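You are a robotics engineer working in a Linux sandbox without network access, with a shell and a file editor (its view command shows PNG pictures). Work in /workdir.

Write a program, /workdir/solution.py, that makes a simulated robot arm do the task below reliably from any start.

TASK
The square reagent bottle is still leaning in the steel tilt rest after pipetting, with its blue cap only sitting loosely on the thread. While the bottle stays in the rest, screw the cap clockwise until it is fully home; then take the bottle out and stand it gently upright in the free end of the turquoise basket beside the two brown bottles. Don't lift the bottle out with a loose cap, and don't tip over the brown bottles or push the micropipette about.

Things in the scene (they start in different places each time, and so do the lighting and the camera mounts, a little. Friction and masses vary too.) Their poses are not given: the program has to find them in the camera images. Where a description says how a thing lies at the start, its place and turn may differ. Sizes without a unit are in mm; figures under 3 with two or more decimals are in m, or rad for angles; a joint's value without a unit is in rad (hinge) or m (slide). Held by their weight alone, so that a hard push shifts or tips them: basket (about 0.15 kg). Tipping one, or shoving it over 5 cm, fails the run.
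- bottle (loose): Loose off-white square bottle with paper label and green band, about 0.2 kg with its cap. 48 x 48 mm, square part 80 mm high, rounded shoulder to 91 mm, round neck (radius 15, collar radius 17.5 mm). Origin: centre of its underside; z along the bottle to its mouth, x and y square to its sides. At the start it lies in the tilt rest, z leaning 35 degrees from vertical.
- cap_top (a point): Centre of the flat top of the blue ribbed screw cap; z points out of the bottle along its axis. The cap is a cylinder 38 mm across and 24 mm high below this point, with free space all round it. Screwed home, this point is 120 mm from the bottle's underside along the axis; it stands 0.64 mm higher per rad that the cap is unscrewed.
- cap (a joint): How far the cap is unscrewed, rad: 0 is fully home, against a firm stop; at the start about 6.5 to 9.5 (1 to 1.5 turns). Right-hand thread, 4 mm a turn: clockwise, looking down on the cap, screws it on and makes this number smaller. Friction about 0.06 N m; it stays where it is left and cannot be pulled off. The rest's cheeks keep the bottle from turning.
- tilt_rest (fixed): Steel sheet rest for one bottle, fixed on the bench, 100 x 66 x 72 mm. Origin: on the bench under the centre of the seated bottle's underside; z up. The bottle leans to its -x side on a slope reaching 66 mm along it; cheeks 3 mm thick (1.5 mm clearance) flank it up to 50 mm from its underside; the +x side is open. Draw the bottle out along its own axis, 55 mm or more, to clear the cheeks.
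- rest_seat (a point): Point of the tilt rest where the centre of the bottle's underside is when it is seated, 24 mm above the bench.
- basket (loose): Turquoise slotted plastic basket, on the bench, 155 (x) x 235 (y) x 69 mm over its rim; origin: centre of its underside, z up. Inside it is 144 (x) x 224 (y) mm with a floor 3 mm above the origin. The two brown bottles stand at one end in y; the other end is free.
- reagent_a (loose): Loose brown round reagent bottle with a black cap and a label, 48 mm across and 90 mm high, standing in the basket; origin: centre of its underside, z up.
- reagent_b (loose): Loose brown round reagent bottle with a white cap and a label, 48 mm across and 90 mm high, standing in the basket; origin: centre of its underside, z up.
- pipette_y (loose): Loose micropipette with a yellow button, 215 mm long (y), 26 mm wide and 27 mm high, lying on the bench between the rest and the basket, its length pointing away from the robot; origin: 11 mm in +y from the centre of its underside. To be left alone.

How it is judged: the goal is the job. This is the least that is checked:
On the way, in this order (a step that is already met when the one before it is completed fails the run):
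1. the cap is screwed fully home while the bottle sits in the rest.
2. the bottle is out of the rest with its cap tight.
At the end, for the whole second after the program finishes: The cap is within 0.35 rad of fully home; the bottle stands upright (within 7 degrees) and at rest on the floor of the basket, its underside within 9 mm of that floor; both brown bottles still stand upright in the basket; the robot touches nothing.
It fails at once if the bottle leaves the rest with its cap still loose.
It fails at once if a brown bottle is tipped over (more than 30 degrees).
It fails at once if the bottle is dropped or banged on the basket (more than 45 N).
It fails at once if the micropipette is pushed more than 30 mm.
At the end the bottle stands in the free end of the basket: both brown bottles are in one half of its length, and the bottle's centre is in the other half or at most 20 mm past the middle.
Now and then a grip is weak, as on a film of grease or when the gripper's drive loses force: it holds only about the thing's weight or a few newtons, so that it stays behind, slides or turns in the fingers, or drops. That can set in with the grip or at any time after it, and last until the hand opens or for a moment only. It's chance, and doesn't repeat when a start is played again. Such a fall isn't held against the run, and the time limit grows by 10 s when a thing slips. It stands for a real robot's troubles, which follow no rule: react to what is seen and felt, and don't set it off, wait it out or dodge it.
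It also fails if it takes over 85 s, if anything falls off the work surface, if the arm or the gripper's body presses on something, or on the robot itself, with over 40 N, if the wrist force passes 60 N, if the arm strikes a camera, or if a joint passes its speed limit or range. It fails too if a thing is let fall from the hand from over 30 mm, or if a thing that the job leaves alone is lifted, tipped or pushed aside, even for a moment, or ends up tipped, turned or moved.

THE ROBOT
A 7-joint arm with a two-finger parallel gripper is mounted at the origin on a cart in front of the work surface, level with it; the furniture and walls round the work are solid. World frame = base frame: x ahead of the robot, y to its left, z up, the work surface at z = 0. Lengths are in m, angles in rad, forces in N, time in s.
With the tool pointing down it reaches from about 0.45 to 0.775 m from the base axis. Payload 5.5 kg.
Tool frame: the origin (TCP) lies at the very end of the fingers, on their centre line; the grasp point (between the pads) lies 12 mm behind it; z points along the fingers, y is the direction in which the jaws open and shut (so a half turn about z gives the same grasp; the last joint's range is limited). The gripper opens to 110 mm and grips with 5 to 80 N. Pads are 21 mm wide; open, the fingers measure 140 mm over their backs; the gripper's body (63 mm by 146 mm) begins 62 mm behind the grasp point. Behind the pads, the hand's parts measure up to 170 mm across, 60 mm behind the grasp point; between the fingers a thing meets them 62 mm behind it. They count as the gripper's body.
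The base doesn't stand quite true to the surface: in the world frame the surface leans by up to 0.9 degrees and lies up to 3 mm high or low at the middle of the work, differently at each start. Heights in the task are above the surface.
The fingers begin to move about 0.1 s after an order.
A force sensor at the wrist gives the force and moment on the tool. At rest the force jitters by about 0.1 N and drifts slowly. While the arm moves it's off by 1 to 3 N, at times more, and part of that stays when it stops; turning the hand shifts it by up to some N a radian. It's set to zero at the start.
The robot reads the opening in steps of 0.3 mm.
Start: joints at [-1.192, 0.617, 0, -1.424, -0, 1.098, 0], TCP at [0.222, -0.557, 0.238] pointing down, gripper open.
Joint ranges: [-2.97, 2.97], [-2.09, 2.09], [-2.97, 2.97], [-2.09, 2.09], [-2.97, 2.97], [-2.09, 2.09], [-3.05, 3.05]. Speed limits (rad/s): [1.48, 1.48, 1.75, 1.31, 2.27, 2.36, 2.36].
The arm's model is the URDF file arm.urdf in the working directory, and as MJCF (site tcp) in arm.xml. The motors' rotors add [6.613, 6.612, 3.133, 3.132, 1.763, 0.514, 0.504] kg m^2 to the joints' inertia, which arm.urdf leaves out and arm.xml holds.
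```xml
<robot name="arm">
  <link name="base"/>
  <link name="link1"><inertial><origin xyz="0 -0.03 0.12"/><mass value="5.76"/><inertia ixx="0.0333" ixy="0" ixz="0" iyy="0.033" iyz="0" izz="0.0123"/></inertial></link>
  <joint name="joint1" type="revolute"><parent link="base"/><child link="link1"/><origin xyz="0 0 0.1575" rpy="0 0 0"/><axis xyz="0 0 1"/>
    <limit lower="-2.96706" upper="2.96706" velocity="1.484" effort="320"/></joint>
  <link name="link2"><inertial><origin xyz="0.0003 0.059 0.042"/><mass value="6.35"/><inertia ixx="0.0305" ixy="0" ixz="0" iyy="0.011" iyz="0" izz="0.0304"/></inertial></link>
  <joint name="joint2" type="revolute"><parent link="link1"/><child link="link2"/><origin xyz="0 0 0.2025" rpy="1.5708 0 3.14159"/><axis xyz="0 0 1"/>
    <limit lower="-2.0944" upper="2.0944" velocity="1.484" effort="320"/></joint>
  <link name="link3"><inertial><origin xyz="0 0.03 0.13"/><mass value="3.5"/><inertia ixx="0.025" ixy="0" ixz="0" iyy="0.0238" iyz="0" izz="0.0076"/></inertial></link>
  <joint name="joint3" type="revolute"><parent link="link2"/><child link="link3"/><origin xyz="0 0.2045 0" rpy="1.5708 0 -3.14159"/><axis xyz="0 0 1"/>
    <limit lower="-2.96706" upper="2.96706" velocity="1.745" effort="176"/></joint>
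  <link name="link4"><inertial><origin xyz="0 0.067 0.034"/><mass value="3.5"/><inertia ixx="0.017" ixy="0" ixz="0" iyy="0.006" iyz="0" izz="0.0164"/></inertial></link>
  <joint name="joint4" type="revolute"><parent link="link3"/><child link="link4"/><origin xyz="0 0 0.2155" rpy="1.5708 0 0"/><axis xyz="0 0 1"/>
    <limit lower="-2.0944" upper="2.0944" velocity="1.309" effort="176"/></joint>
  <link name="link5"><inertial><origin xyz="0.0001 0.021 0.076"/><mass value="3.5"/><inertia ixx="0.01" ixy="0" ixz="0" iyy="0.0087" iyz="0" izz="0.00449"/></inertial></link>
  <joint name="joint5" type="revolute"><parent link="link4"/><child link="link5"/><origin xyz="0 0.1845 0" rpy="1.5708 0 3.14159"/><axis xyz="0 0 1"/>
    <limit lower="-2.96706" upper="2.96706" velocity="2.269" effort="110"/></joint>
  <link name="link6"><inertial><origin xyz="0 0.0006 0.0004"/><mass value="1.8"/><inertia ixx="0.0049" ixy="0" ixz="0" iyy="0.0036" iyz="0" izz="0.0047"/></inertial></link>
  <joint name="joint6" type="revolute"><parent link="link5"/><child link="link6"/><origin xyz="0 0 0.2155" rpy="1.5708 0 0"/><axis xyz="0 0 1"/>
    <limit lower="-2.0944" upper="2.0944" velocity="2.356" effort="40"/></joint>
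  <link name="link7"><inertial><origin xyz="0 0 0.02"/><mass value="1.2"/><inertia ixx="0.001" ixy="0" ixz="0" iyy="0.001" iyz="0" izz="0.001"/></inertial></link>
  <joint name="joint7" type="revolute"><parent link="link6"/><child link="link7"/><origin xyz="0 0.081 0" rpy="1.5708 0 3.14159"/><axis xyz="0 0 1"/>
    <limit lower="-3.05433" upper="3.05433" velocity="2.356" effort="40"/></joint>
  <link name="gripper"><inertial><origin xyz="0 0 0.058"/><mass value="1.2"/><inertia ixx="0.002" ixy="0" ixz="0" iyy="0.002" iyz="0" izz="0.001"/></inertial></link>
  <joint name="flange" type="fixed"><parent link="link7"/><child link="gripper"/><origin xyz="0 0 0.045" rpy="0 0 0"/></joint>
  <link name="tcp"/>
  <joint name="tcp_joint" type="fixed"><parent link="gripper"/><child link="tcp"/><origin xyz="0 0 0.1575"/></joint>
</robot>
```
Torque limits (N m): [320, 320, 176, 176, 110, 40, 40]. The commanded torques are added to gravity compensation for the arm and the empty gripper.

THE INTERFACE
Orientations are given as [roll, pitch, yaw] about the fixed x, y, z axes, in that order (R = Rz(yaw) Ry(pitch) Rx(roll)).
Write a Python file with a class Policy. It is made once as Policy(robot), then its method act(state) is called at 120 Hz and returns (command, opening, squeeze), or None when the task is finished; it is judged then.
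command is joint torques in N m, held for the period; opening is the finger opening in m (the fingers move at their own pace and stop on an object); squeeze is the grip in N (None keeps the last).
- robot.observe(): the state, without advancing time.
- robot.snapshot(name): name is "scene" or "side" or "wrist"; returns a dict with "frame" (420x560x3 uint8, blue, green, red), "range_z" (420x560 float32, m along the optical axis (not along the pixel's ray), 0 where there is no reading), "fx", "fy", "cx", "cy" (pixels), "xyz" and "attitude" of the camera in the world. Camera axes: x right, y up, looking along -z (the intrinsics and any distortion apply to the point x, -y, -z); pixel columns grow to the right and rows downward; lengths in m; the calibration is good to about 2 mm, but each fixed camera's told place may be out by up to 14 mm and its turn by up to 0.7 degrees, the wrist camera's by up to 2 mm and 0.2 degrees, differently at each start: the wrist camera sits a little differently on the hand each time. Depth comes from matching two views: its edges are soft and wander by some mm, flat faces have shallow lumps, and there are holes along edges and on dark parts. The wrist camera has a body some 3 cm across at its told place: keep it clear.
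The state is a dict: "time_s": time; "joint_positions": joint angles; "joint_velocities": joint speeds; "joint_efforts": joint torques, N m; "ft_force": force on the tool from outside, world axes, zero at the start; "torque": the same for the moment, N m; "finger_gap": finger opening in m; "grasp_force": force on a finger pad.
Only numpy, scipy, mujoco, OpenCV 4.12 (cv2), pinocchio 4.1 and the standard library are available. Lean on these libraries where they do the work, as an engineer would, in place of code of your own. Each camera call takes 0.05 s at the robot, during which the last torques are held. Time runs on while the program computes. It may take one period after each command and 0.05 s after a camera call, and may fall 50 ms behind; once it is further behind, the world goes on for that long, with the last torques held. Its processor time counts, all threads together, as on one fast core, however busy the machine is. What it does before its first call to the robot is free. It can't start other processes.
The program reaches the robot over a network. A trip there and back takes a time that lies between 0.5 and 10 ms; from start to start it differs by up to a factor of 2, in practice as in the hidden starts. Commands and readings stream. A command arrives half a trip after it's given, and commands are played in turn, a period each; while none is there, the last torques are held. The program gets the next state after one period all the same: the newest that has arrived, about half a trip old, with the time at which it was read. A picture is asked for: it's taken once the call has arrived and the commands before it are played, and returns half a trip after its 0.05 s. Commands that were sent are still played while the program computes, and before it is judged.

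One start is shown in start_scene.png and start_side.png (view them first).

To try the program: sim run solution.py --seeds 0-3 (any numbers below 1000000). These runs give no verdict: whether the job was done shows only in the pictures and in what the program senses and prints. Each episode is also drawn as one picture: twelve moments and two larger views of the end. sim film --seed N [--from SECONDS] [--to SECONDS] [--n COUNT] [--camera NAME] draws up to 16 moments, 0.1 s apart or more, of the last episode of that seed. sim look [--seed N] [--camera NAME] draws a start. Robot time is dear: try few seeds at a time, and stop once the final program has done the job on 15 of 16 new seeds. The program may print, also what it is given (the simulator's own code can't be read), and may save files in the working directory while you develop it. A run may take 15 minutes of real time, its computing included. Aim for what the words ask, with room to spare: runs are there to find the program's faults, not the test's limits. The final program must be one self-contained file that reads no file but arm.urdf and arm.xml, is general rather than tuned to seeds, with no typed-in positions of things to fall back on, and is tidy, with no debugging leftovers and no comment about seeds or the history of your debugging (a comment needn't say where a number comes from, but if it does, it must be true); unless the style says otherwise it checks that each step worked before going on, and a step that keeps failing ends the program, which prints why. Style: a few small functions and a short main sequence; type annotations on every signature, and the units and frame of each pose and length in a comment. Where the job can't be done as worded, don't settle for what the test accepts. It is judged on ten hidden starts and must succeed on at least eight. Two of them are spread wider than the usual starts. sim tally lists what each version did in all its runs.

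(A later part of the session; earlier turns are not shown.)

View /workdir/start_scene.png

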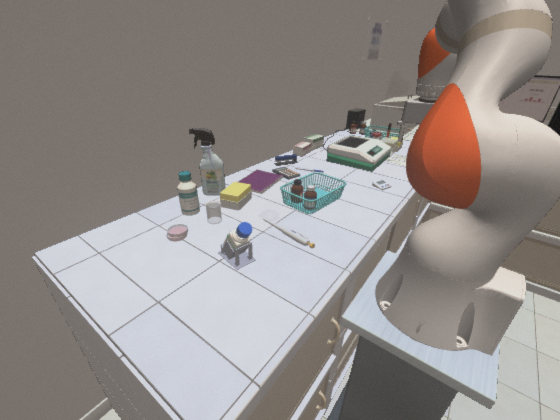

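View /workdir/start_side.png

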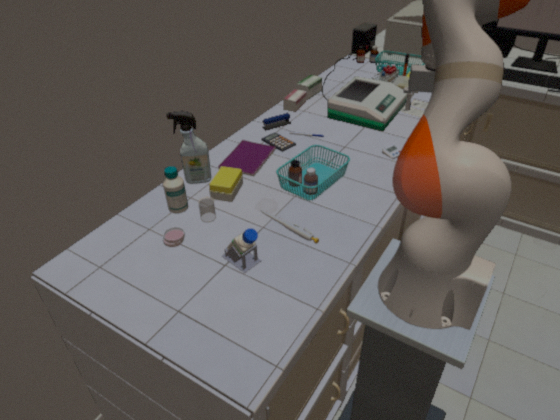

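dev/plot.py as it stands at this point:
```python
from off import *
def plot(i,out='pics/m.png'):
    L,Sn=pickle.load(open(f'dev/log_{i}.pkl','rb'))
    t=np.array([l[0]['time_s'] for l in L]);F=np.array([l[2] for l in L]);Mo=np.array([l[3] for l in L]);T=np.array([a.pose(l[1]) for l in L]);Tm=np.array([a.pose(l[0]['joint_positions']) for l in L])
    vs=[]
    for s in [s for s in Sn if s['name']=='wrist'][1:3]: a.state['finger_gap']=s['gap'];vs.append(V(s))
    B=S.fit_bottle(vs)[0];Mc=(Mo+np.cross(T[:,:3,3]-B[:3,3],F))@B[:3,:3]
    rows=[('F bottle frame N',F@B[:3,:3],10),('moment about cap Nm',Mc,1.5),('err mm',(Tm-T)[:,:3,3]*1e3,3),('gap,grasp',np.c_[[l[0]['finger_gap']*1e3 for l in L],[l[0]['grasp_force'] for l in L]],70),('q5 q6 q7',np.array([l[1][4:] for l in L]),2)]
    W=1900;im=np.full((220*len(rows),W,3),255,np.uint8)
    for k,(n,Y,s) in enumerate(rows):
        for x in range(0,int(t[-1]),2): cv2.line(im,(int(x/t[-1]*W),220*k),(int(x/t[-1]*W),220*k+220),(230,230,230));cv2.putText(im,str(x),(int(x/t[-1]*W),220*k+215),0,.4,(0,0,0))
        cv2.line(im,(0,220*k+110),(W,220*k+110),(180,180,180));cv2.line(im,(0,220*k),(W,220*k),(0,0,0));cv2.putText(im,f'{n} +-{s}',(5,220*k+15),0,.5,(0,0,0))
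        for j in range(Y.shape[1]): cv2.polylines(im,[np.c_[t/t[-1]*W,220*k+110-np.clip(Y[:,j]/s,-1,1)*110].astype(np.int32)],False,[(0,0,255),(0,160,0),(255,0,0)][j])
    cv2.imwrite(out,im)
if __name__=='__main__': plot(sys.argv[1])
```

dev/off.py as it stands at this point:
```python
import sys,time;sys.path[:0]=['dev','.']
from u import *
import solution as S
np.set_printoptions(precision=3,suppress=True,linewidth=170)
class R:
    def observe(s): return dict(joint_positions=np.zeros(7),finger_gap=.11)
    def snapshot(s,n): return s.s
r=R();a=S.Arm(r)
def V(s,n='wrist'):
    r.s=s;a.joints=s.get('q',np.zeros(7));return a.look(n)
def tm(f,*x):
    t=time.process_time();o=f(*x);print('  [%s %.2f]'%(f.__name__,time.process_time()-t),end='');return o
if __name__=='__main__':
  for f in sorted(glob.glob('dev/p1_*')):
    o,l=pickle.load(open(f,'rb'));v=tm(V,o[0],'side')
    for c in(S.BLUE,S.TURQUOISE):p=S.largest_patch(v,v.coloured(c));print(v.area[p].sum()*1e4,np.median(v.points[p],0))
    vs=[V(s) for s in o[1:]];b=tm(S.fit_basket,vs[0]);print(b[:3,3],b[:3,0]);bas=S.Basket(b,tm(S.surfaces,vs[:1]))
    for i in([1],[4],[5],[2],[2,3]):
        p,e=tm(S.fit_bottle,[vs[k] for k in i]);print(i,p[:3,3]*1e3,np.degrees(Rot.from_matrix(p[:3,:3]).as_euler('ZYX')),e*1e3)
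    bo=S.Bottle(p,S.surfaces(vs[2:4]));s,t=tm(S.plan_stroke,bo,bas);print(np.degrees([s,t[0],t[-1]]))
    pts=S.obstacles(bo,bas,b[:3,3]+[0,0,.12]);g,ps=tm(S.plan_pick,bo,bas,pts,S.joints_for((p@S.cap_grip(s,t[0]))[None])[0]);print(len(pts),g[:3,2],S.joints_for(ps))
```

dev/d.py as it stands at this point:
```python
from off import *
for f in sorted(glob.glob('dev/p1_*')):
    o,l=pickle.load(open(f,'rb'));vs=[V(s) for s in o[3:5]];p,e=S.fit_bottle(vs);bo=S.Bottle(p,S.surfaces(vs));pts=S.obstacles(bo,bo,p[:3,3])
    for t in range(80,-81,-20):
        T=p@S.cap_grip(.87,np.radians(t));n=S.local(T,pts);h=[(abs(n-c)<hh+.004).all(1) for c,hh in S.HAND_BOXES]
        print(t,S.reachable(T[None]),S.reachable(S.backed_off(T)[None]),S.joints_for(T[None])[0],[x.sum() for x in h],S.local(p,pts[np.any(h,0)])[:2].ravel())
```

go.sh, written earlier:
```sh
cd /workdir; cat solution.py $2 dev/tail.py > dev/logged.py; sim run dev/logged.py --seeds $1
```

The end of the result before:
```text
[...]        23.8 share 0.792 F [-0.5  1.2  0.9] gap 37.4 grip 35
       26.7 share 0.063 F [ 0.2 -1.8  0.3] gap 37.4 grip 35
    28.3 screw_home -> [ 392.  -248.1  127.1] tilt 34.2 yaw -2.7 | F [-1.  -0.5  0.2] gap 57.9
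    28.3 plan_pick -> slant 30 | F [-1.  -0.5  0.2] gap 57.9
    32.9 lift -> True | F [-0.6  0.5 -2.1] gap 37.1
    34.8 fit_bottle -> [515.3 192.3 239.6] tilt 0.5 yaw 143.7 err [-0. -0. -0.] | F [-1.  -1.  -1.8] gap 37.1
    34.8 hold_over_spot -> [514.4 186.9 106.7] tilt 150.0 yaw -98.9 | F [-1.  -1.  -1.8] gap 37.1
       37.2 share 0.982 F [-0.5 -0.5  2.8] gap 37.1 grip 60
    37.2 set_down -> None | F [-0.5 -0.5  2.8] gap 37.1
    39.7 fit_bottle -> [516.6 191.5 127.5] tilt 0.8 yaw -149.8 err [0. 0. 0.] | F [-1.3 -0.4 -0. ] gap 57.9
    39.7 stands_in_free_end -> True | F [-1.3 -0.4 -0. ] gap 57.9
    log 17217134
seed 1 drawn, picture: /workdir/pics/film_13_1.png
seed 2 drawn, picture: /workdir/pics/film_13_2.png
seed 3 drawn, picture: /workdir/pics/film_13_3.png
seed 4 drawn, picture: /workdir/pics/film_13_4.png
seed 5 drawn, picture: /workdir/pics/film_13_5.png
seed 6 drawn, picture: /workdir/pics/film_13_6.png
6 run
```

```bash
cd /workdir; cat > dev/mkinj.sh <<'E'
cat > /workdir/dev/inj.py <<F

_T0=[None];_track=Arm.track
def _tr(s,j):
    c=_track(s,j);t=s.state['time_s']
    if _T0[0] is None and s.squeeze==CARRY_SQUEEZE and s.state['grasp_force']>30: _T0[0]=t
    if _T0[0] is not None and 0<t-_T0[0]-$1<$2 and s.opening==0: return c[0],$3,c[2]
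    return c
Arm.track=_tr
F
E
sh dev/mkinj.sh 0.3 0.5 0.044; sh dev/go.sh 7 dev/inj.py | grep -v share.1; sh dev/mkinj.sh 2.4 0.3 0.044; sh dev/go.sh 8-9 dev/inj.py | grep -v share.1;  sh dev/mkinj.sh 3.3 0.3 0.044; sh dev/go.sh 10-11 dev/inj.py | grep -v share.1
```

```text
seed 7: ran (44.54 s, 0.28 s of it while the program computed)
  peaks (forces smoothed over 0.04 s; joint_speed as a share of its limit): {'wrist_N': 7.57, 'joint_speed': 0.76}
  printed:
    1.2 survey_basket -> [ 444.7 -304.8    1. ] tilt 0.0 yaw -82.5 | F [ 0.   0.2 -0.1] gap 57.9
    4.3 fit_bottle -> [449.1 266.  131.2] tilt 34.9 yaw -10.0 err [0.2 2.1 0.8] | F [-0.8 -0.2 -0.1] gap 57.9
    4.3 plan_stroke -> [ 60.  80. -60.] | F [-0.8 -0.2 -0.1] gap 57.9
       18.4 share 0.846 F [ 0.5 -0.5  2.6] gap 37.4 grip 35
       21.2 share 0.067 F [ 0.9 -0.9  0.6] gap 37.4 grip 35
    22.8 screw_home -> [451.6 265.6 127.6] tilt 34.9 yaw -10.0 | F [-0.6  0.2 -0.5] gap 57.9
    22.8 plan_pick -> slant 30 | F [-0.6  0.2 -0.5] gap 57.9
       26.6 share 0.985 F [-0.7  0.  -0.3] gap 0.5 grip 0
       26.9 share 0.038 F [-0.9  0.2 -0.4] gap 0.5 grip 0
    26.9 lift -> False | F [-0.9  0.2 -0.4] gap 0.5
    28.8 fit_bottle -> [451.6 266.1 127.3] tilt 35.3 yaw -11.1 err [ 0. -0. -0.] | F [-0.8  0.2 -0.1] gap 57.9
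    28.8 stands_in_free_end -> False | F [-0.8  0.2 -0.1] gap 57.9
    The bottle is not standing in the basket; fetching it again.
    30.7 survey_basket -> [ 446.4 -306.2    0.5] tilt 0.0 yaw -82.6 | F [-0.1  0.3 -0.1] gap 57.9
    30.7 plan_pick -> slant 30 | F [-0.1  0.3 -0.1] gap 57.9
    36.1 lift -> True | F [-0.9  0.3 -2.7] gap 37.1
    38.1 fit_bottle -> [ 452.7 -351.   239.7] tilt 0.1 yaw 38.4 err [-0. -0. -0.] | F [-0.3  0.2 -2.2] gap 37.1
    38.1 hold_over_spot -> [ 446.2 -351.1   99.4] tilt 150.0 yaw -177.6 | F [-0.3  0.2 -2.2] gap 37.1
       40.5 share 0.970 F [-0.1 -0.3  2.3] gap 37.1 grip 60
    40.5 set_down -> None | F [-0.1 -0.3  2.3] gap 37.1
    43.0 fit_bottle -> [ 451.4 -352.1  120.4] tilt 0.4 yaw -123.3 err [-0.  0.  0.] | F [-0.1 -0.1 -0.3] gap 57.9
    43.0 stands_in_free_end -> True | F [-0.1 -0.1 -0.3] gap 57.9
    log 17320077
seed 7 drawn, picture: /workdir/pics/film_14_7.png
1 run
seed 8: ran (36.45 s, 0.31 s of it while the program computed)
  peaks (forces smoothed over 0.04 s; joint_speed as a share of its limit): {'wrist_N': 5.56, 'joint_speed': 0.75}
  printed:
    2.2 survey_basket -> [454.5 122.4   3.6] tilt 0.0 yaw -93.1 | F [ 1.4  0.2 -0.2] gap 57.9
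    6.8 fit_bottle -> [ 449.5 -207.5  126.9] tilt 34.3 yaw 12.5 err [-0.7  2.1  0.8] | F [ 1.5  0.4 -0.2] gap 57.9
    6.8 plan_stroke -> [ 60.  60. -80.] | F [ 1.5  0.4 -0.2] gap 57.9
       10.5 share 0.697 F [1.5 0.4 0.4] gap 37.4 grip 35
       18.1 share 0.190 F [2.2 1.  1.2] gap 37.4 grip 35
       21.3 share 0.963 F [2.1 0.5 1.1] gap 37.4 grip 35
       24.7 share 0.061 F [2.8 0.8 1.6] gap 37.4 grip 35
    26.2 screw_home -> [ 452.  -207.   123.2] tilt 34.3 yaw 12.5 | F [ 1.5  1.2 -0.2] gap 57.9
    26.2 plan_pick -> slant 30 | F [ 1.5  1.2 -0.2] gap 57.9
    30.6 lift -> True | F [ 1.4  0.5 -1.6] gap 37.1
       31.8 share 0.945 F [ 1.7  1.3 -0.3] gap 0.5 grip 0
    32.0 hold_over_spot -> None | F [ 1.5  1.2 -0.5] gap 0.5
    33.9 fit_bottle -> [ 480.8 -160.7   18.1] tilt 107.8 yaw -100.4 err [-0.  0.  0.] | F [ 1.3  0.1 -0.1] gap 57.9
    33.9 stands_in_free_end -> False | F [ 1.3  0.1 -0.1] gap 57.9
    The bottle is not standing in the basket; fetching it again.
    35.0 survey_basket -> [456.5 130.5   3.1] tilt 0.0 yaw -92.5 | F [ 1.3  0.2 -0.3] gap 57.9
    Giving up: no clear grip on the cap lets the bottle be stood in the basket.
    log 17402720
seed 9: ran (5.02 s)
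  peaks (forces smoothed over 0.04 s; joint_speed as a share of its limit): {'wrist_N': 5.03, 'joint_speed': 0.75}
  printed:
    Giving up: the basket and its brown bottles cannot be made out.
    log 17402758
seed 8 drawn, picture: /workdir/pics/film_16_8.png
seed 9 drawn, picture: /workdir/pics/film_16_9.png
2 run
seed 10: ran (47.54 s, 0.47 s of it while the program computed)
  peaks (forces smoothed over 0.04 s; joint_speed as a share of its limit): {'wrist_N': 7.53, 'joint_speed': 0.76}
  printed:
    2.7 survey_basket -> [439.2 278.    6.5] tilt 0.0 yaw -82.1 | F [ 0.3 -0.5  0. ] gap 57.9
    6.0 fit_bottle -> [ 420.4 -181.2  127.2] tilt 34.2 yaw -17.6 err [0.9 3.  0.9] | F [ 0.3 -0.4 -0.1] gap 57.9
    6.0 plan_stroke -> [ 50.  80. -80.] | F [ 0.3 -0.4 -0.1] gap 57.9
       20.7 share 0.960 F [ 1.3 -2.3  4.9] gap 37.4 grip 35
       24.1 share 0.056 F [ 2.6 -2.8  1.4] gap 37.4 grip 35
    25.7 screw_home -> [ 423.2 -182.1  122.8] tilt 34.2 yaw -17.6 | F [ 0.2 -0.7  0.2] gap 57.9
    25.7 plan_pick -> slant 45 | F [ 0.2 -0.7  0.2] gap 57.9
    30.0 lift -> True | F [-0.  -0.6 -1.5] gap 37.1
    31.5 fit_bottle -> [445.  233.7 213.9] tilt 0.4 yaw 116.7 err [-0. -0. -0.] | F [ 0.6 -0.6 -0.2] gap 42.6
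    31.5 hold_over_spot -> [450.  226.3 133.1] tilt 135.0 yaw -57.1 | F [ 0.6 -0.6 -0.2] gap 42.6
       32.1 share 0.265 F [ 0.8 -0.3  0.2] gap 0.5 grip 0
    32.1 set_down -> None | F [ 0.8 -0.3  0.2] gap 0.5
    34.0 fit_bottle -> [533.7 230.3 103.8] tilt 47.3 yaw -174.7 err [-0.  0.  0.] | F [ 0.3 -0.7  0.1] gap 57.9
    34.0 stands_in_free_end -> False | F [ 0.3 -0.7  0.1] gap 57.9
    The bottle is not standing in the basket; fetching it again.
    35.1 survey_basket -> [442.9 279.1   5.8] tilt 0.0 yaw -81.8 | F [ 0.2 -0.8  0. ] gap 57.9
    35.1 plan_pick -> slant 30 | F [ 0.2 -0.8  0. ] gap 57.9
    39.6 lift -> True | F [-0.1 -0.6 -1.8] gap 37.1
    41.5 fit_bottle -> None | F [-0.1 -0.5 -1.9] gap 37.1
    43.0 fit_bottle -> None | F [-0.  -0.5 -1.9] gap 37.1
    44.5 fit_bottle -> None | F [ 0.1 -0.7 -1.8] gap 37.1
    46.0 fit_bottle -> None | F [ 0.1 -0.5 -1.8] gap 37.1
    Giving up: the bottle is not seen to hang upright over the basket.
    log 17472382
seed 11: ran (36.19 s, 0.44 s of it while the program computed)
  peaks (forces smoothed over 0.04 s; joint_speed as a share of its limit): {'wrist_N': 10.01, 'joint_speed': 0.75}
  printed:
    2.4 survey_basket -> [422.6 150.9   0.1] tilt 0.0 yaw -98.5 | F [ 0.8 -0.  -0.1] gap 57.9
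    5.4 fit_bottle -> [ 499.3 -282.2  125.1] tilt 35.1 yaw -23.3 err [-1.9  3.5  0.9] | F [ 0.6  0.2 -0. ] gap 57.9
    5.4 plan_stroke -> [ 40.  80. -80.] | F [ 0.6  0.2 -0. ] gap 57.9
       20.5 share 0.806 F [ 1.  -0.8  4.3] gap 37.4 grip 35
       23.7 share 0.056 F [ 2.  -1.4  1.1] gap 37.4 grip 35
    25.3 screw_home -> [ 502.  -283.4  121. ] tilt 35.1 yaw -23.3 | F [ 0.3  0.5 -0.2] gap 57.9
    25.3 plan_pick -> slant 30 | F [ 0.3  0.5 -0.2] gap 57.9
    29.6 lift -> True | F [ 0.3  0.5 -2.1] gap 37.1
    31.1 fit_bottle -> [415.1 106.5 239.1] tilt 0.5 yaw 22.6 err [-0. -0. -0.] | F [ 0.2  0.7 -2.2] gap 37.1
    31.1 hold_over_spot -> [416.1 100.4  99.6] tilt 150.0 yaw -88.5 | F [ 0.2  0.7 -2.2] gap 37.1
       31.7 share 0.316 F [ 0.1  0.9 -0. ] gap 0.5 grip 0
    31.7 set_down -> None | F [ 0.1  0.9 -0. ] gap 0.5
    33.6 fit_bottle -> [491.4 186.4  78.9] tilt 60.2 yaw -134.8 err [-0. -0. -0.] | F [ 0.5  0.2 -0. ] gap 57.9
    33.6 stands_in_free_end -> False | F [ 0.5  0.2 -0. ] gap 57.9
    The bottle is not standing in the basket; fetching it again.
    34.6 survey_basket -> [427.  154.1  -0.9] tilt 0.0 yaw -98.0 | F [ 0.4  0.2 -0. ] gap 57.9
    Giving up: no clear grip on the cap lets the bottle be stood in the basket.
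    log 17472291
seed 10 drawn, picture: /workdir/pics/film_18_10.png
seed 11 drawn, picture: /workdir/pics/film_18_11.png
2 run
```

```bash
cd /workdir; python dev/plot.py 17402720; cat > dev/show.py <<'E'
from off import *
ims=[]
for arg in sys.argv[1:]:
    i,ks=arg.split(':');L,Sn=pickle.load(open(f'dev/log_{i}.pkl','rb'));print(i,[(k,s['name'],round(s['t'],1)) for k,s in enumerate(Sn)])
    for k in ks.split(','): ims.append(Sn[int(k)]['frame'])
while len(ims)%3: ims.append(ims[0]*0)
cv2.imwrite('pics/m1.png',np.vstack([np.hstack(ims[i:i+3]) for i in range(0,len(ims),3)]))
E
python dev/show.py 17402758:1,2,3 17402720:-3,-1 17472382:-7,-1 17472291:-3,-1
```

View /workdir/pics/m.png

View /workdir/pics/m1.png

```text
17402758 [(0, 'side', 0.0), (1, 'wrist', 1.6), (2, 'wrist', 2.5), (3, 'wrist', 3.7)]
17402720 [(0, 'side', 0.0), (1, 'wrist', 2.2), (2, 'side', 2.2), (3, 'scene', 2.4), (4, 'wrist', 3.7), (5, 'wrist', 5.4), (6, 'wrist', 6.8), (7, 'wrist', 33.9), (8, 'side', 33.9), (9, 'wrist', 35.0)]
17472382 [(0, 'side', 0.0), (1, 'wrist', 2.7), (2, 'side', 2.7), (3, 'scene', 2.9), (4, 'wrist', 4.6), (5, 'wrist', 6.0), (6, 'wrist', 31.5), (7, 'wrist', 34.0), (8, 'side', 34.0), (9, 'wrist', 35.1), (10, 'wrist', 41.5), (11, 'wrist', 43.0), (12, 'wrist', 44.5), (13, 'wrist', 46.0)]
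17472291 [(0, 'side', 0.0), (1, 'wrist', 2.4), (2, 'side', 2.4), (3, 'wrist', 3.9), (4, 'wrist', 5.4), (5, 'wrist', 31.1), (6, 'wrist', 33.6), (7, 'side', 33.6), (8, 'wrist', 34.6)]
```

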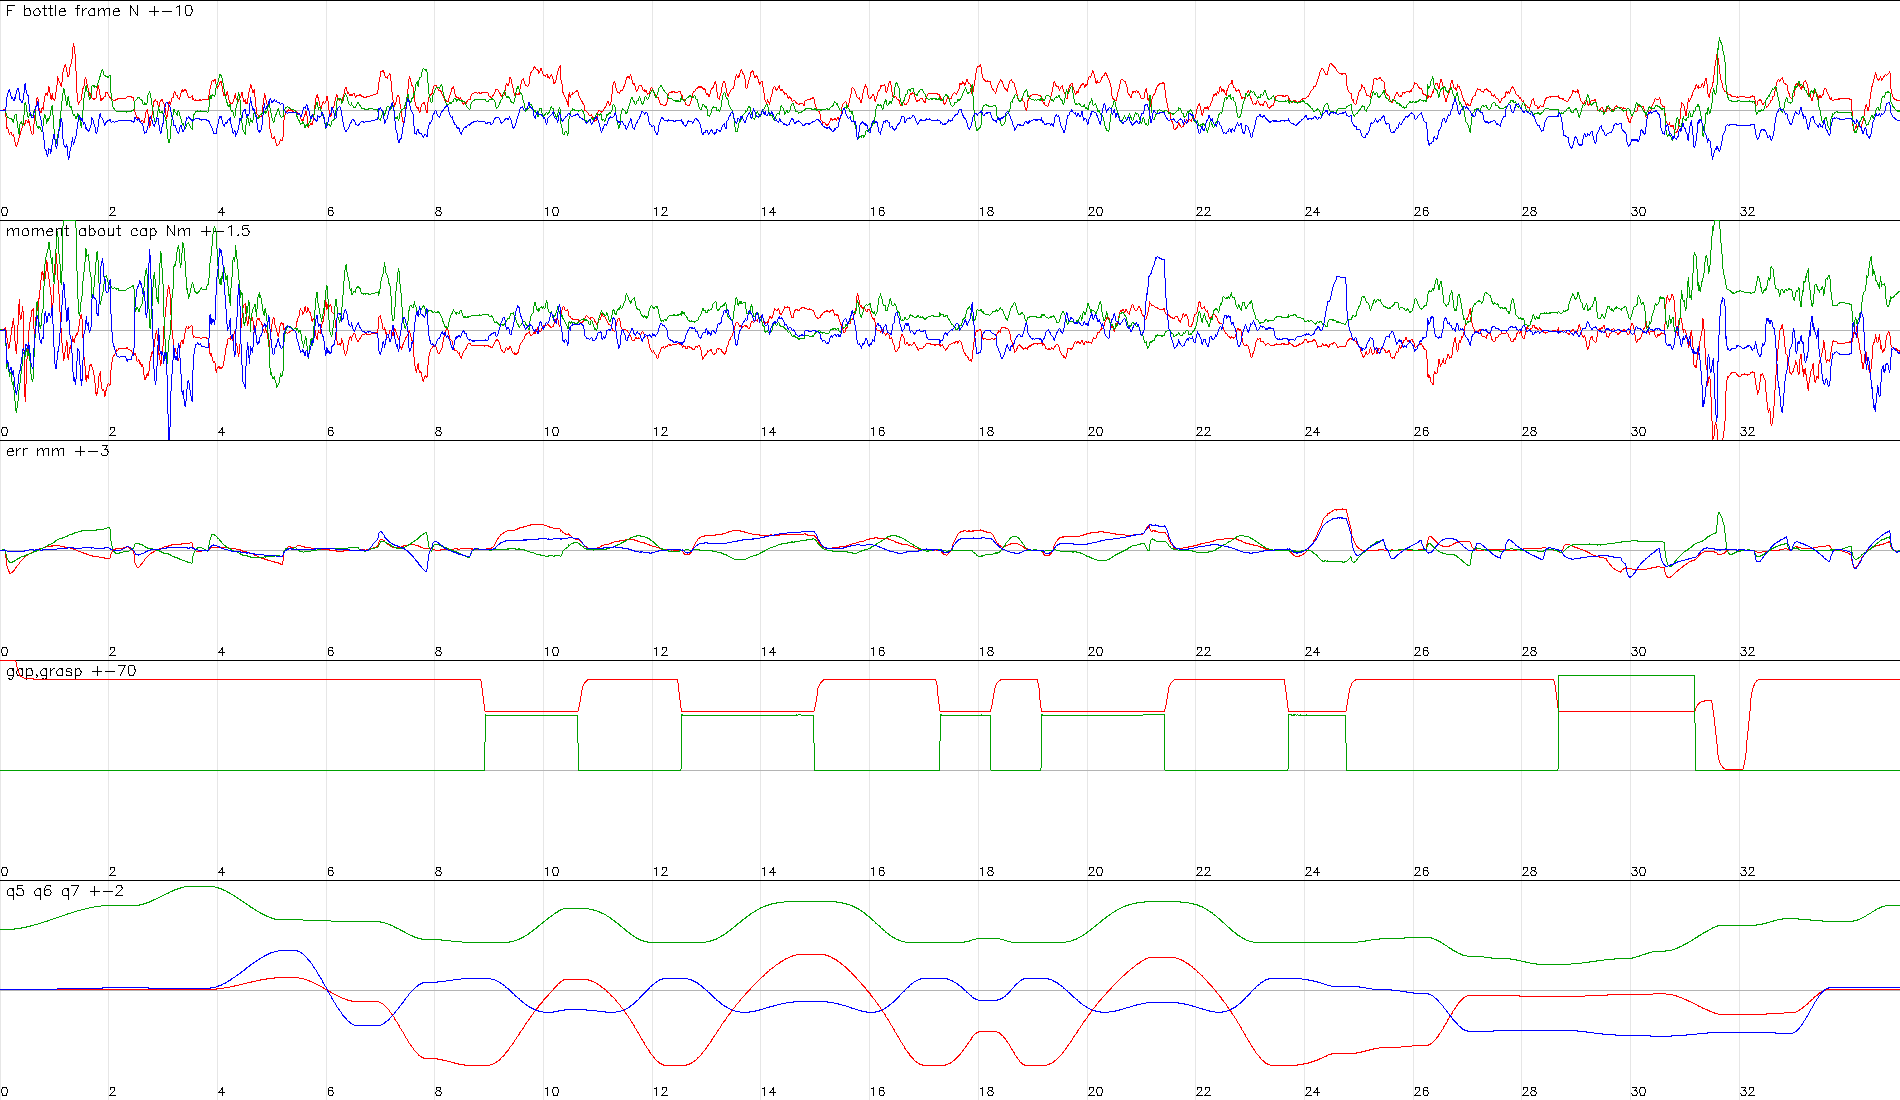

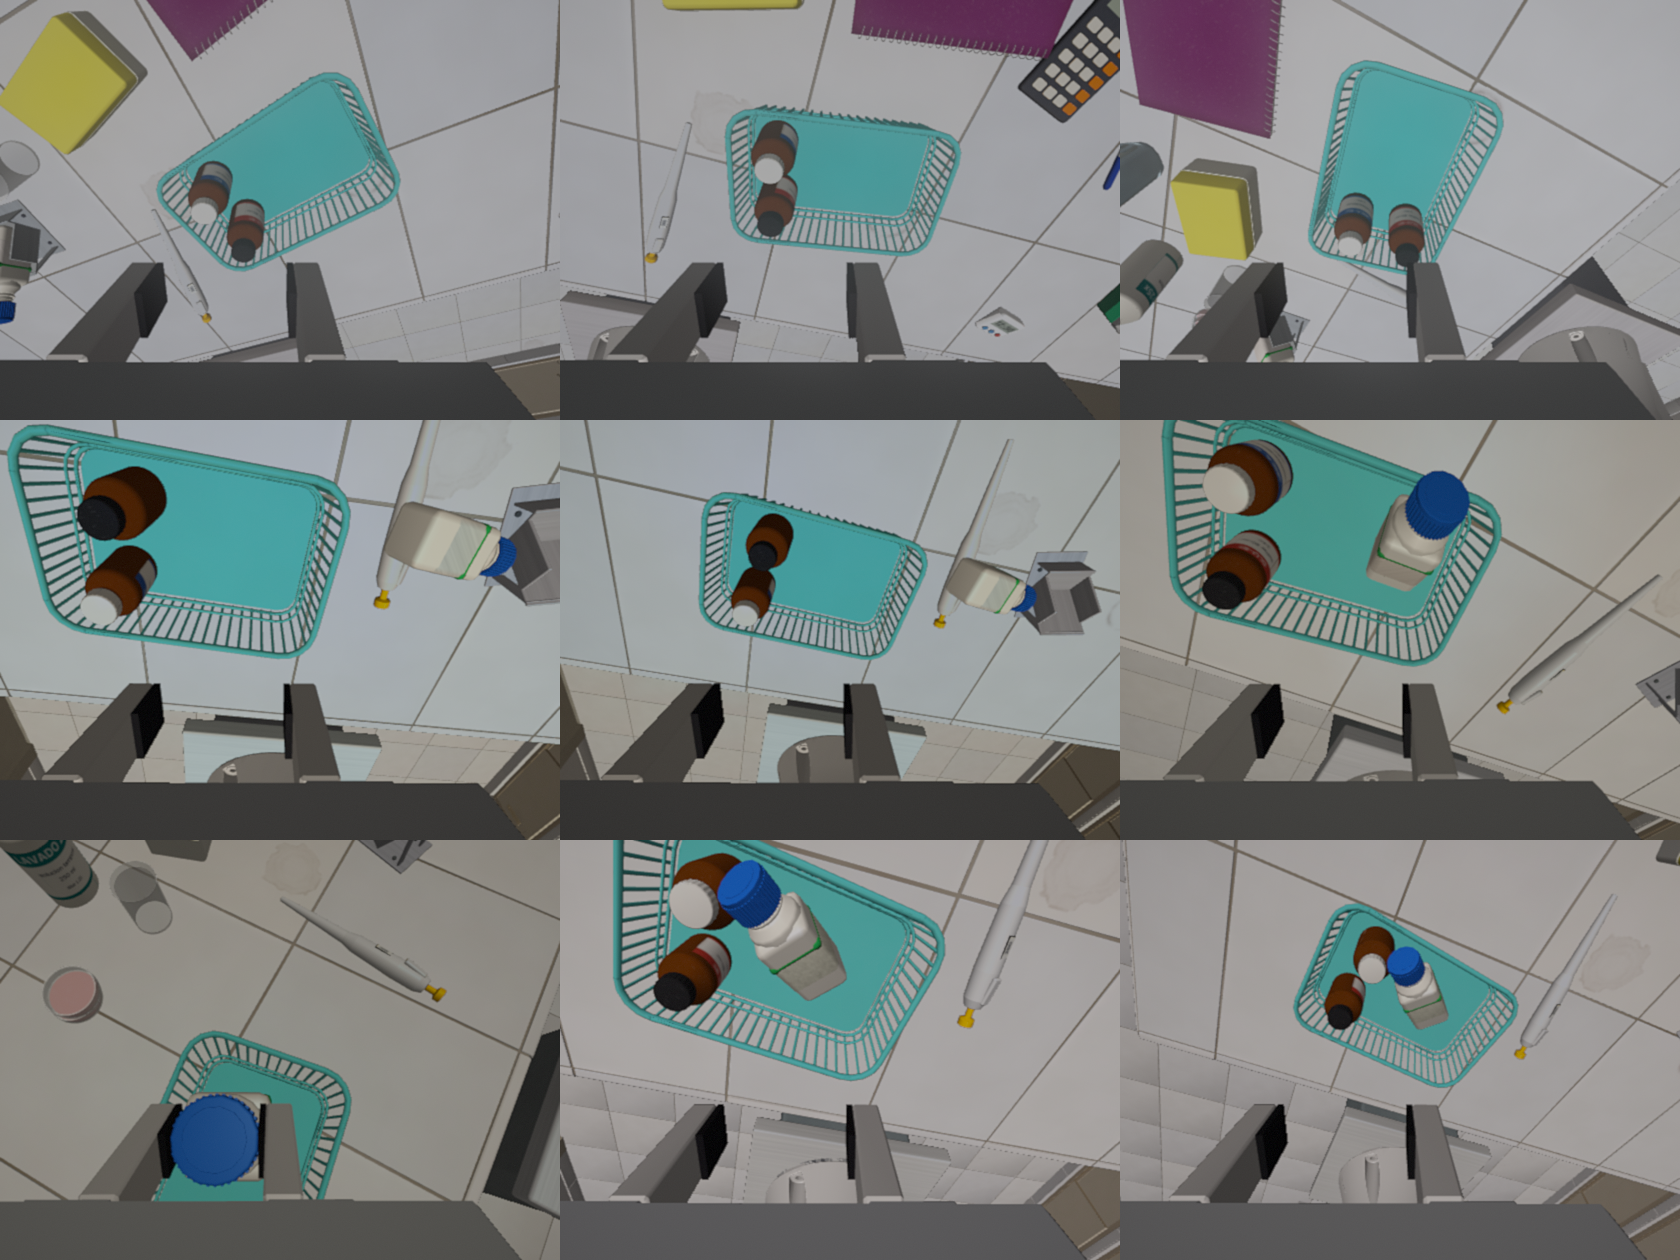

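```bash
cd /workdir; cat > dev/d.py <<'E'
from off import *
def VV(s): a.state['finger_gap']=s['gap'];a.camera_error=s['err'];return V(s,s['name'])
if __name__=='__main__':
  for f in sorted(glob.glob('dev/log_*')):
    L,Sn=pickle.load(open(f,'rb'));out=[f[8:-4]]
    v=VV(Sn[0]);B=((100,70,25),(128,255,255));p=S.largest_patch(v,v.coloured(B)&(v.points[:,2]>.06));out+=['side blue',np.percentile(v.hsv[p],10,axis=0),np.median(v.hsv[p],0),round(v.area[p].sum()*1e4,1),round(v.area[S.largest_patch(v,v.coloured(S.BLUE))].sum()*1e4,1)]
    v=VV(Sn[1]);p=S.largest_patch(v,v.coloured(S.TURQUOISE));c=np.median(v.points[p],0);out+=['teal',np.median(v.hsv[p],0)]
    m=(np.linalg.norm(v.points[:,:2]-c[:2],axis=1)<.13)&(abs(v.points[:,2]-.062)<.01)&(v.hsv[:,0]<25)&v.smooth;out+=['brown',np.median(v.hsv[m],0),'bench',np.median(v.hsv[abs(v.points[:,2])<.01],0)]
    W=[s for s in Sn[2:] if s['name']=='wrist'];v=VV(W[1]);p=S.largest_patch(v,v.coloured(B))
    if len(p): m=(np.linalg.norm(v.points-v.points[p].mean(0),axis=1)<.09)&(v.points[:,2]>.06)&~v.coloured(B);out+=['cap',np.median(v.hsv[p],0),'body',np.percentile(v.hsv[m],[50,90],axis=0)[:,1]]
    print(*out)
E
python dev/d.py
```

```bash
cd /workdir; cat > dev/e.py <<'E'
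from d import *
from itertools import product
for i,k in(('17402720',7),('17472291',6),('17472382',7)):
    L,Sn=pickle.load(open(f'dev/log_{i}.pkl','rb'));v=VV(Sn[k]);p,e=S.fit_bottle([v]);bo=S.Bottle(p,S.surfaces([v]));v=VV(Sn[k+2]);ba=S.Basket(S.fit_basket(v),S.surfaces([v]))
    near=S.obstacles(bo,ba,p[:3,3]);pts=S.obstacles(bo,ba,(ba.pose@(.045,0,.12,1))[:3]);res=[]
    for dep,sl,tu in product((.011,.018,.055),(-90,-75,-60,-45,-30,-15,0,15,30,45,60,75,90),range(0,360,10)):
        S.GRIP_DEPTH=dep;g=S.cap_grip(np.radians(sl),np.radians(tu));on=p@g
        if on[2,2]>-.5 or not S.reachable(np.array([S.backed_off(on),on])): continue
        n=S.local(on,near);HB=S.HAND_BOXES.copy()
        if dep>.05: HB[:2,0,1]*=42/37
        cl=[S.box_distance((abs(n-c)-h).T).min()*1e3 for c,h in HB];res.append((round(min(cl),1),dep,sl,tu,np.round(cl),bool(S.plan_place(g,ba,pts,Sn[k]['q'])) if min(cl)>-2 else None))
    for dep in(.011,.018,.055):
        for x in sorted([x for x in res if x[1]==dep],key=lambda x:-x[0])[:5]: print(i,x)
E
python dev/e.py
```

```text
17059437 side blue [106.  140.3  78. ] [108.  218.5 117. ] 10.8 10.2 teal [ 89. 139. 138.] brown [ 12. 230.  46.] bench [ 30.   2. 148.] cap [108. 230.  94.] body [17. 26.]
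17156530 side blue [108. 108.  85.] [109. 162. 145.] 6.8 5.1 teal [ 90. 133. 157.] brown [ 11. 178.  79.] bench [110.   6. 170.] cap [109. 171. 124.] body [23. 26.]
17156531 side blue [107.  151.8  85.4] [109. 217. 137.] 9.0 8.5 teal [ 88. 138. 143.] brown [ 12. 239.  52.] bench [ 18.   8. 154.] cap [109. 226. 100.] body [22. 26.]
17156536 side blue [107.  123.8  65. ] [108. 217. 109.] 11.3 10.3 teal [ 88. 133. 155.] brown [ 13. 233.  66.] bench [ 20.   9. 165.] cap [108. 223. 115.] body [23. 30.]
17156588 side blue [106.  149.1  89. ] [107.  218.  108.5] 11.1 10.6 teal [ 86. 123. 147.] brown [ 11. 150.  72.] bench [ 20.  19. 162.] cap [111. 136. 121.] body [32. 35.]
17211786 side blue [107.  130.   74.6] [108. 211. 147.] 11.4 10.6 teal [ 91. 142. 163.] brown [ 13. 235.  80.] bench [108.  15. 176.] cap [107. 224. 151.] body [28. 38.]
17217134 side blue [107.  142.   66.8] [109. 226.  88.] 9.4 8.9 teal [ 90. 136. 153.] brown [ 12. 235.  56.] bench [135.   5. 166.] cap [109. 224. 117.] body [16. 29.]
17320077 side blue [107.  140.1  89. ] [108. 222. 157.] 11.5 10.6 teal [ 90. 139. 144.] brown [ 13. 240.  72.] bench [108.   3. 156.] cap [108. 227. 139.] body [21. 32.]
17402720 side blue [109.   78.9  77.9] [111.  112.  100.5] 7.4 3.3 teal [ 90. 144. 155.] brown [ 12. 238.  70.] bench [ 94.  12. 167.] cap [107. 223. 120.] body [36. 41.]
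17402758 side blue [110.   99.2  86.2] [111. 152. 130.] 11.0 8.8 teal [ 90. 128. 152.] brown [ 9. 92. 83.] bench [114.   6. 164.] cap [104.  87.  89.] body [ 90. 115.]
17472291 side blue [110.  110.5 106. ] [111.  156.5 125. ] 10.2 8.3 teal [ 88. 134. 146.] brown [ 13. 238.  76.] bench [ 10.   9. 160.] cap [108. 224. 131.] body [23. 30.]
17472382 side blue [110.  80.  89.] [111. 127. 124.] 8.8 5.5 teal [ 86. 135. 140.] brown [ 12. 235.  56.] bench [ 21.  18. 152.] cap [107. 226.  96.] body [35. 45.]
```

```text
17402720 (np.float64(-6.0), 0.011, -75, 200, array([-6., -2., -5., 73., 23.]), None)
17402720 (np.float64(-7.1), 0.011, -90, 190, array([-7., -1.,  2., 87., 39.]), None)
17402720 (np.float64(-7.1), 0.011, 90, 10, array([-1., -7.,  2., 87., 72.]), None)
17402720 (np.float64(-7.2), 0.011, -90, 170, array([-7.,  6.,  4., 79., 36.]), None)
17402720 (np.float64(-7.2), 0.011, 90, 350, array([ 6., -7.,  4., 79., 69.]), None)
17402720 (np.float64(-3.3), 0.018, -90, 180, array([-3.,  6.,  5., 84., 38.]), None)
17402720 (np.float64(-3.3), 0.018, -90, 190, array([-3., -0.,  4., 87., 39.]), None)
17402720 (np.float64(-3.3), 0.018, 90, 0, array([ 6., -3.,  5., 84., 75.]), None)
17402720 (np.float64(-3.3), 0.018, 90, 10, array([-0., -3.,  4., 87., 77.]), None)
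17402720 (np.float64(-4.4), 0.018, -90, 140, array([-4.,  3.,  1., 72., 28.]), None)
17402720 (np.float64(10.7), 0.055, -90, 180, array([17., 14., 11., 87., 39.]), False)
17402720 (np.float64(10.7), 0.055, 90, 0, array([ 14.,  17.,  11.,  87., 104.]), False)
17402720 (np.float64(9.6), 0.055, -90, 170, array([10., 19., 10., 82., 36.]), False)
17402720 (np.float64(9.6), 0.055, 90, 350, array([ 19.,  10.,  10.,  82., 105.]), False)
17402720 (np.float64(9.0), 0.055, -90, 190, array([24.,  9., 13., 92., 40.]), False)
17472291 (np.float64(1.1), 0.011, -30, 220, array([  9.,   1.,  37., 120.,  72.]), True)
17472291 (np.float64(1.1), 0.011, 30, 40, array([  1.,   9.,  37., 120., 103.]), True)
17472291 (np.float64(-0.4), 0.011, -45, 220, array([  9.,  -0.,  47., 136.,  89.]), True)
17472291 (np.float64(-0.4), 0.011, 45, 40, array([ -0.,   9.,  47., 136.,  95.]), True)
17472291 (np.float64(-0.6), 0.011, -60, 230, array([ 10.,  -1.,  32., 109.,  97.]), True)
17472291 (np.float64(-2.4), 0.018, -30, 220, array([ 13.,  -2.,  32., 114.,  66.]), None)
17472291 (np.float64(-2.4), 0.018, 30, 40, array([ -2.,  13.,  32., 114.,  99.]), None)
17472291 (np.float64(-2.6), 0.018, -60, 140, array([-2., 14., -3., 78., 73.]), None)
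17472291 (np.float64(-2.6), 0.018, 60, 320, array([14., -2., -3., 78., 32.]), None)
17472291 (np.float64(-2.7), 0.018, -30, 230, array([ 18.,  -3.,  30., 113.,  65.]), None)
17472291 (np.float64(2.1), 0.055, -60, 180, array([  2.,   2.,  21., 109.,  63.]), False)
17472291 (np.float64(2.1), 0.055, 60, 0, array([  2.,   2.,  21., 109.,  89.]), False)
17472291 (np.float64(1.1), 0.055, -45, 180, array([ 3.,  1., 10., 95., 51.]), True)
17472291 (np.float64(1.1), 0.055, 45, 0, array([ 1.,  3., 10., 95., 85.]), True)
17472291 (np.float64(-0.7), 0.055, -60, 190, array([  8.,  -1.,  31., 113.,  67.]), False)
17472382 (np.float64(17.9), 0.011, -45, 110, array([ 18.,  51.,  30.,  72., 123.]), True)
17472382 (np.float64(17.9), 0.011, 45, 290, array([51., 18., 30., 72., 23.]), True)
17472382 (np.float64(15.0), 0.011, -15, 250, array([ 48.,  15.,  61., 120., 108.]), True)
17472382 (np.float64(15.0), 0.011, 15, 70, array([ 15.,  48.,  61., 120., 109.]), True)
17472382 (np.float64(14.7), 0.011, -30, 250, array([ 47.,  15.,  52., 109., 112.]), True)
17472382 (np.float64(12.9), 0.018, -45, 110, array([ 13.,  49.,  23.,  65., 117.]), True)
17472382 (np.float64(12.9), 0.018, 45, 290, array([49., 13., 23., 65., 16.]), True)
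17472382 (np.float64(10.4), 0.018, -60, 180, array([ 10.,  11.,  56., 134., 131.]), True)
17472382 (np.float64(10.4), 0.018, 60, 0, array([ 11.,  10.,  56., 134.,  94.]), True)
17472382 (np.float64(8.6), 0.018, -30, 250, array([ 47.,   9.,  46., 107., 110.]), True)
17472382 (np.float64(8.1), 0.055, -75, 170, array([ 11.,   8.,  26.,  68., 114.]), False)
17472382 (np.float64(8.1), 0.055, 75, 350, array([ 8., 11., 26., 68., 27.]), False)
17472382 (np.float64(7.9), 0.055, -45, 160, array([ 8.,  8., 17., 97., 95.]), True)
17472382 (np.float64(7.9), 0.055, 45, 340, array([ 8.,  8., 17., 97., 58.]), True)
17472382 (np.float64(7.7), 0.055, -30, 160, array([  8.,   8.,  26., 107.,  91.]), True)
```

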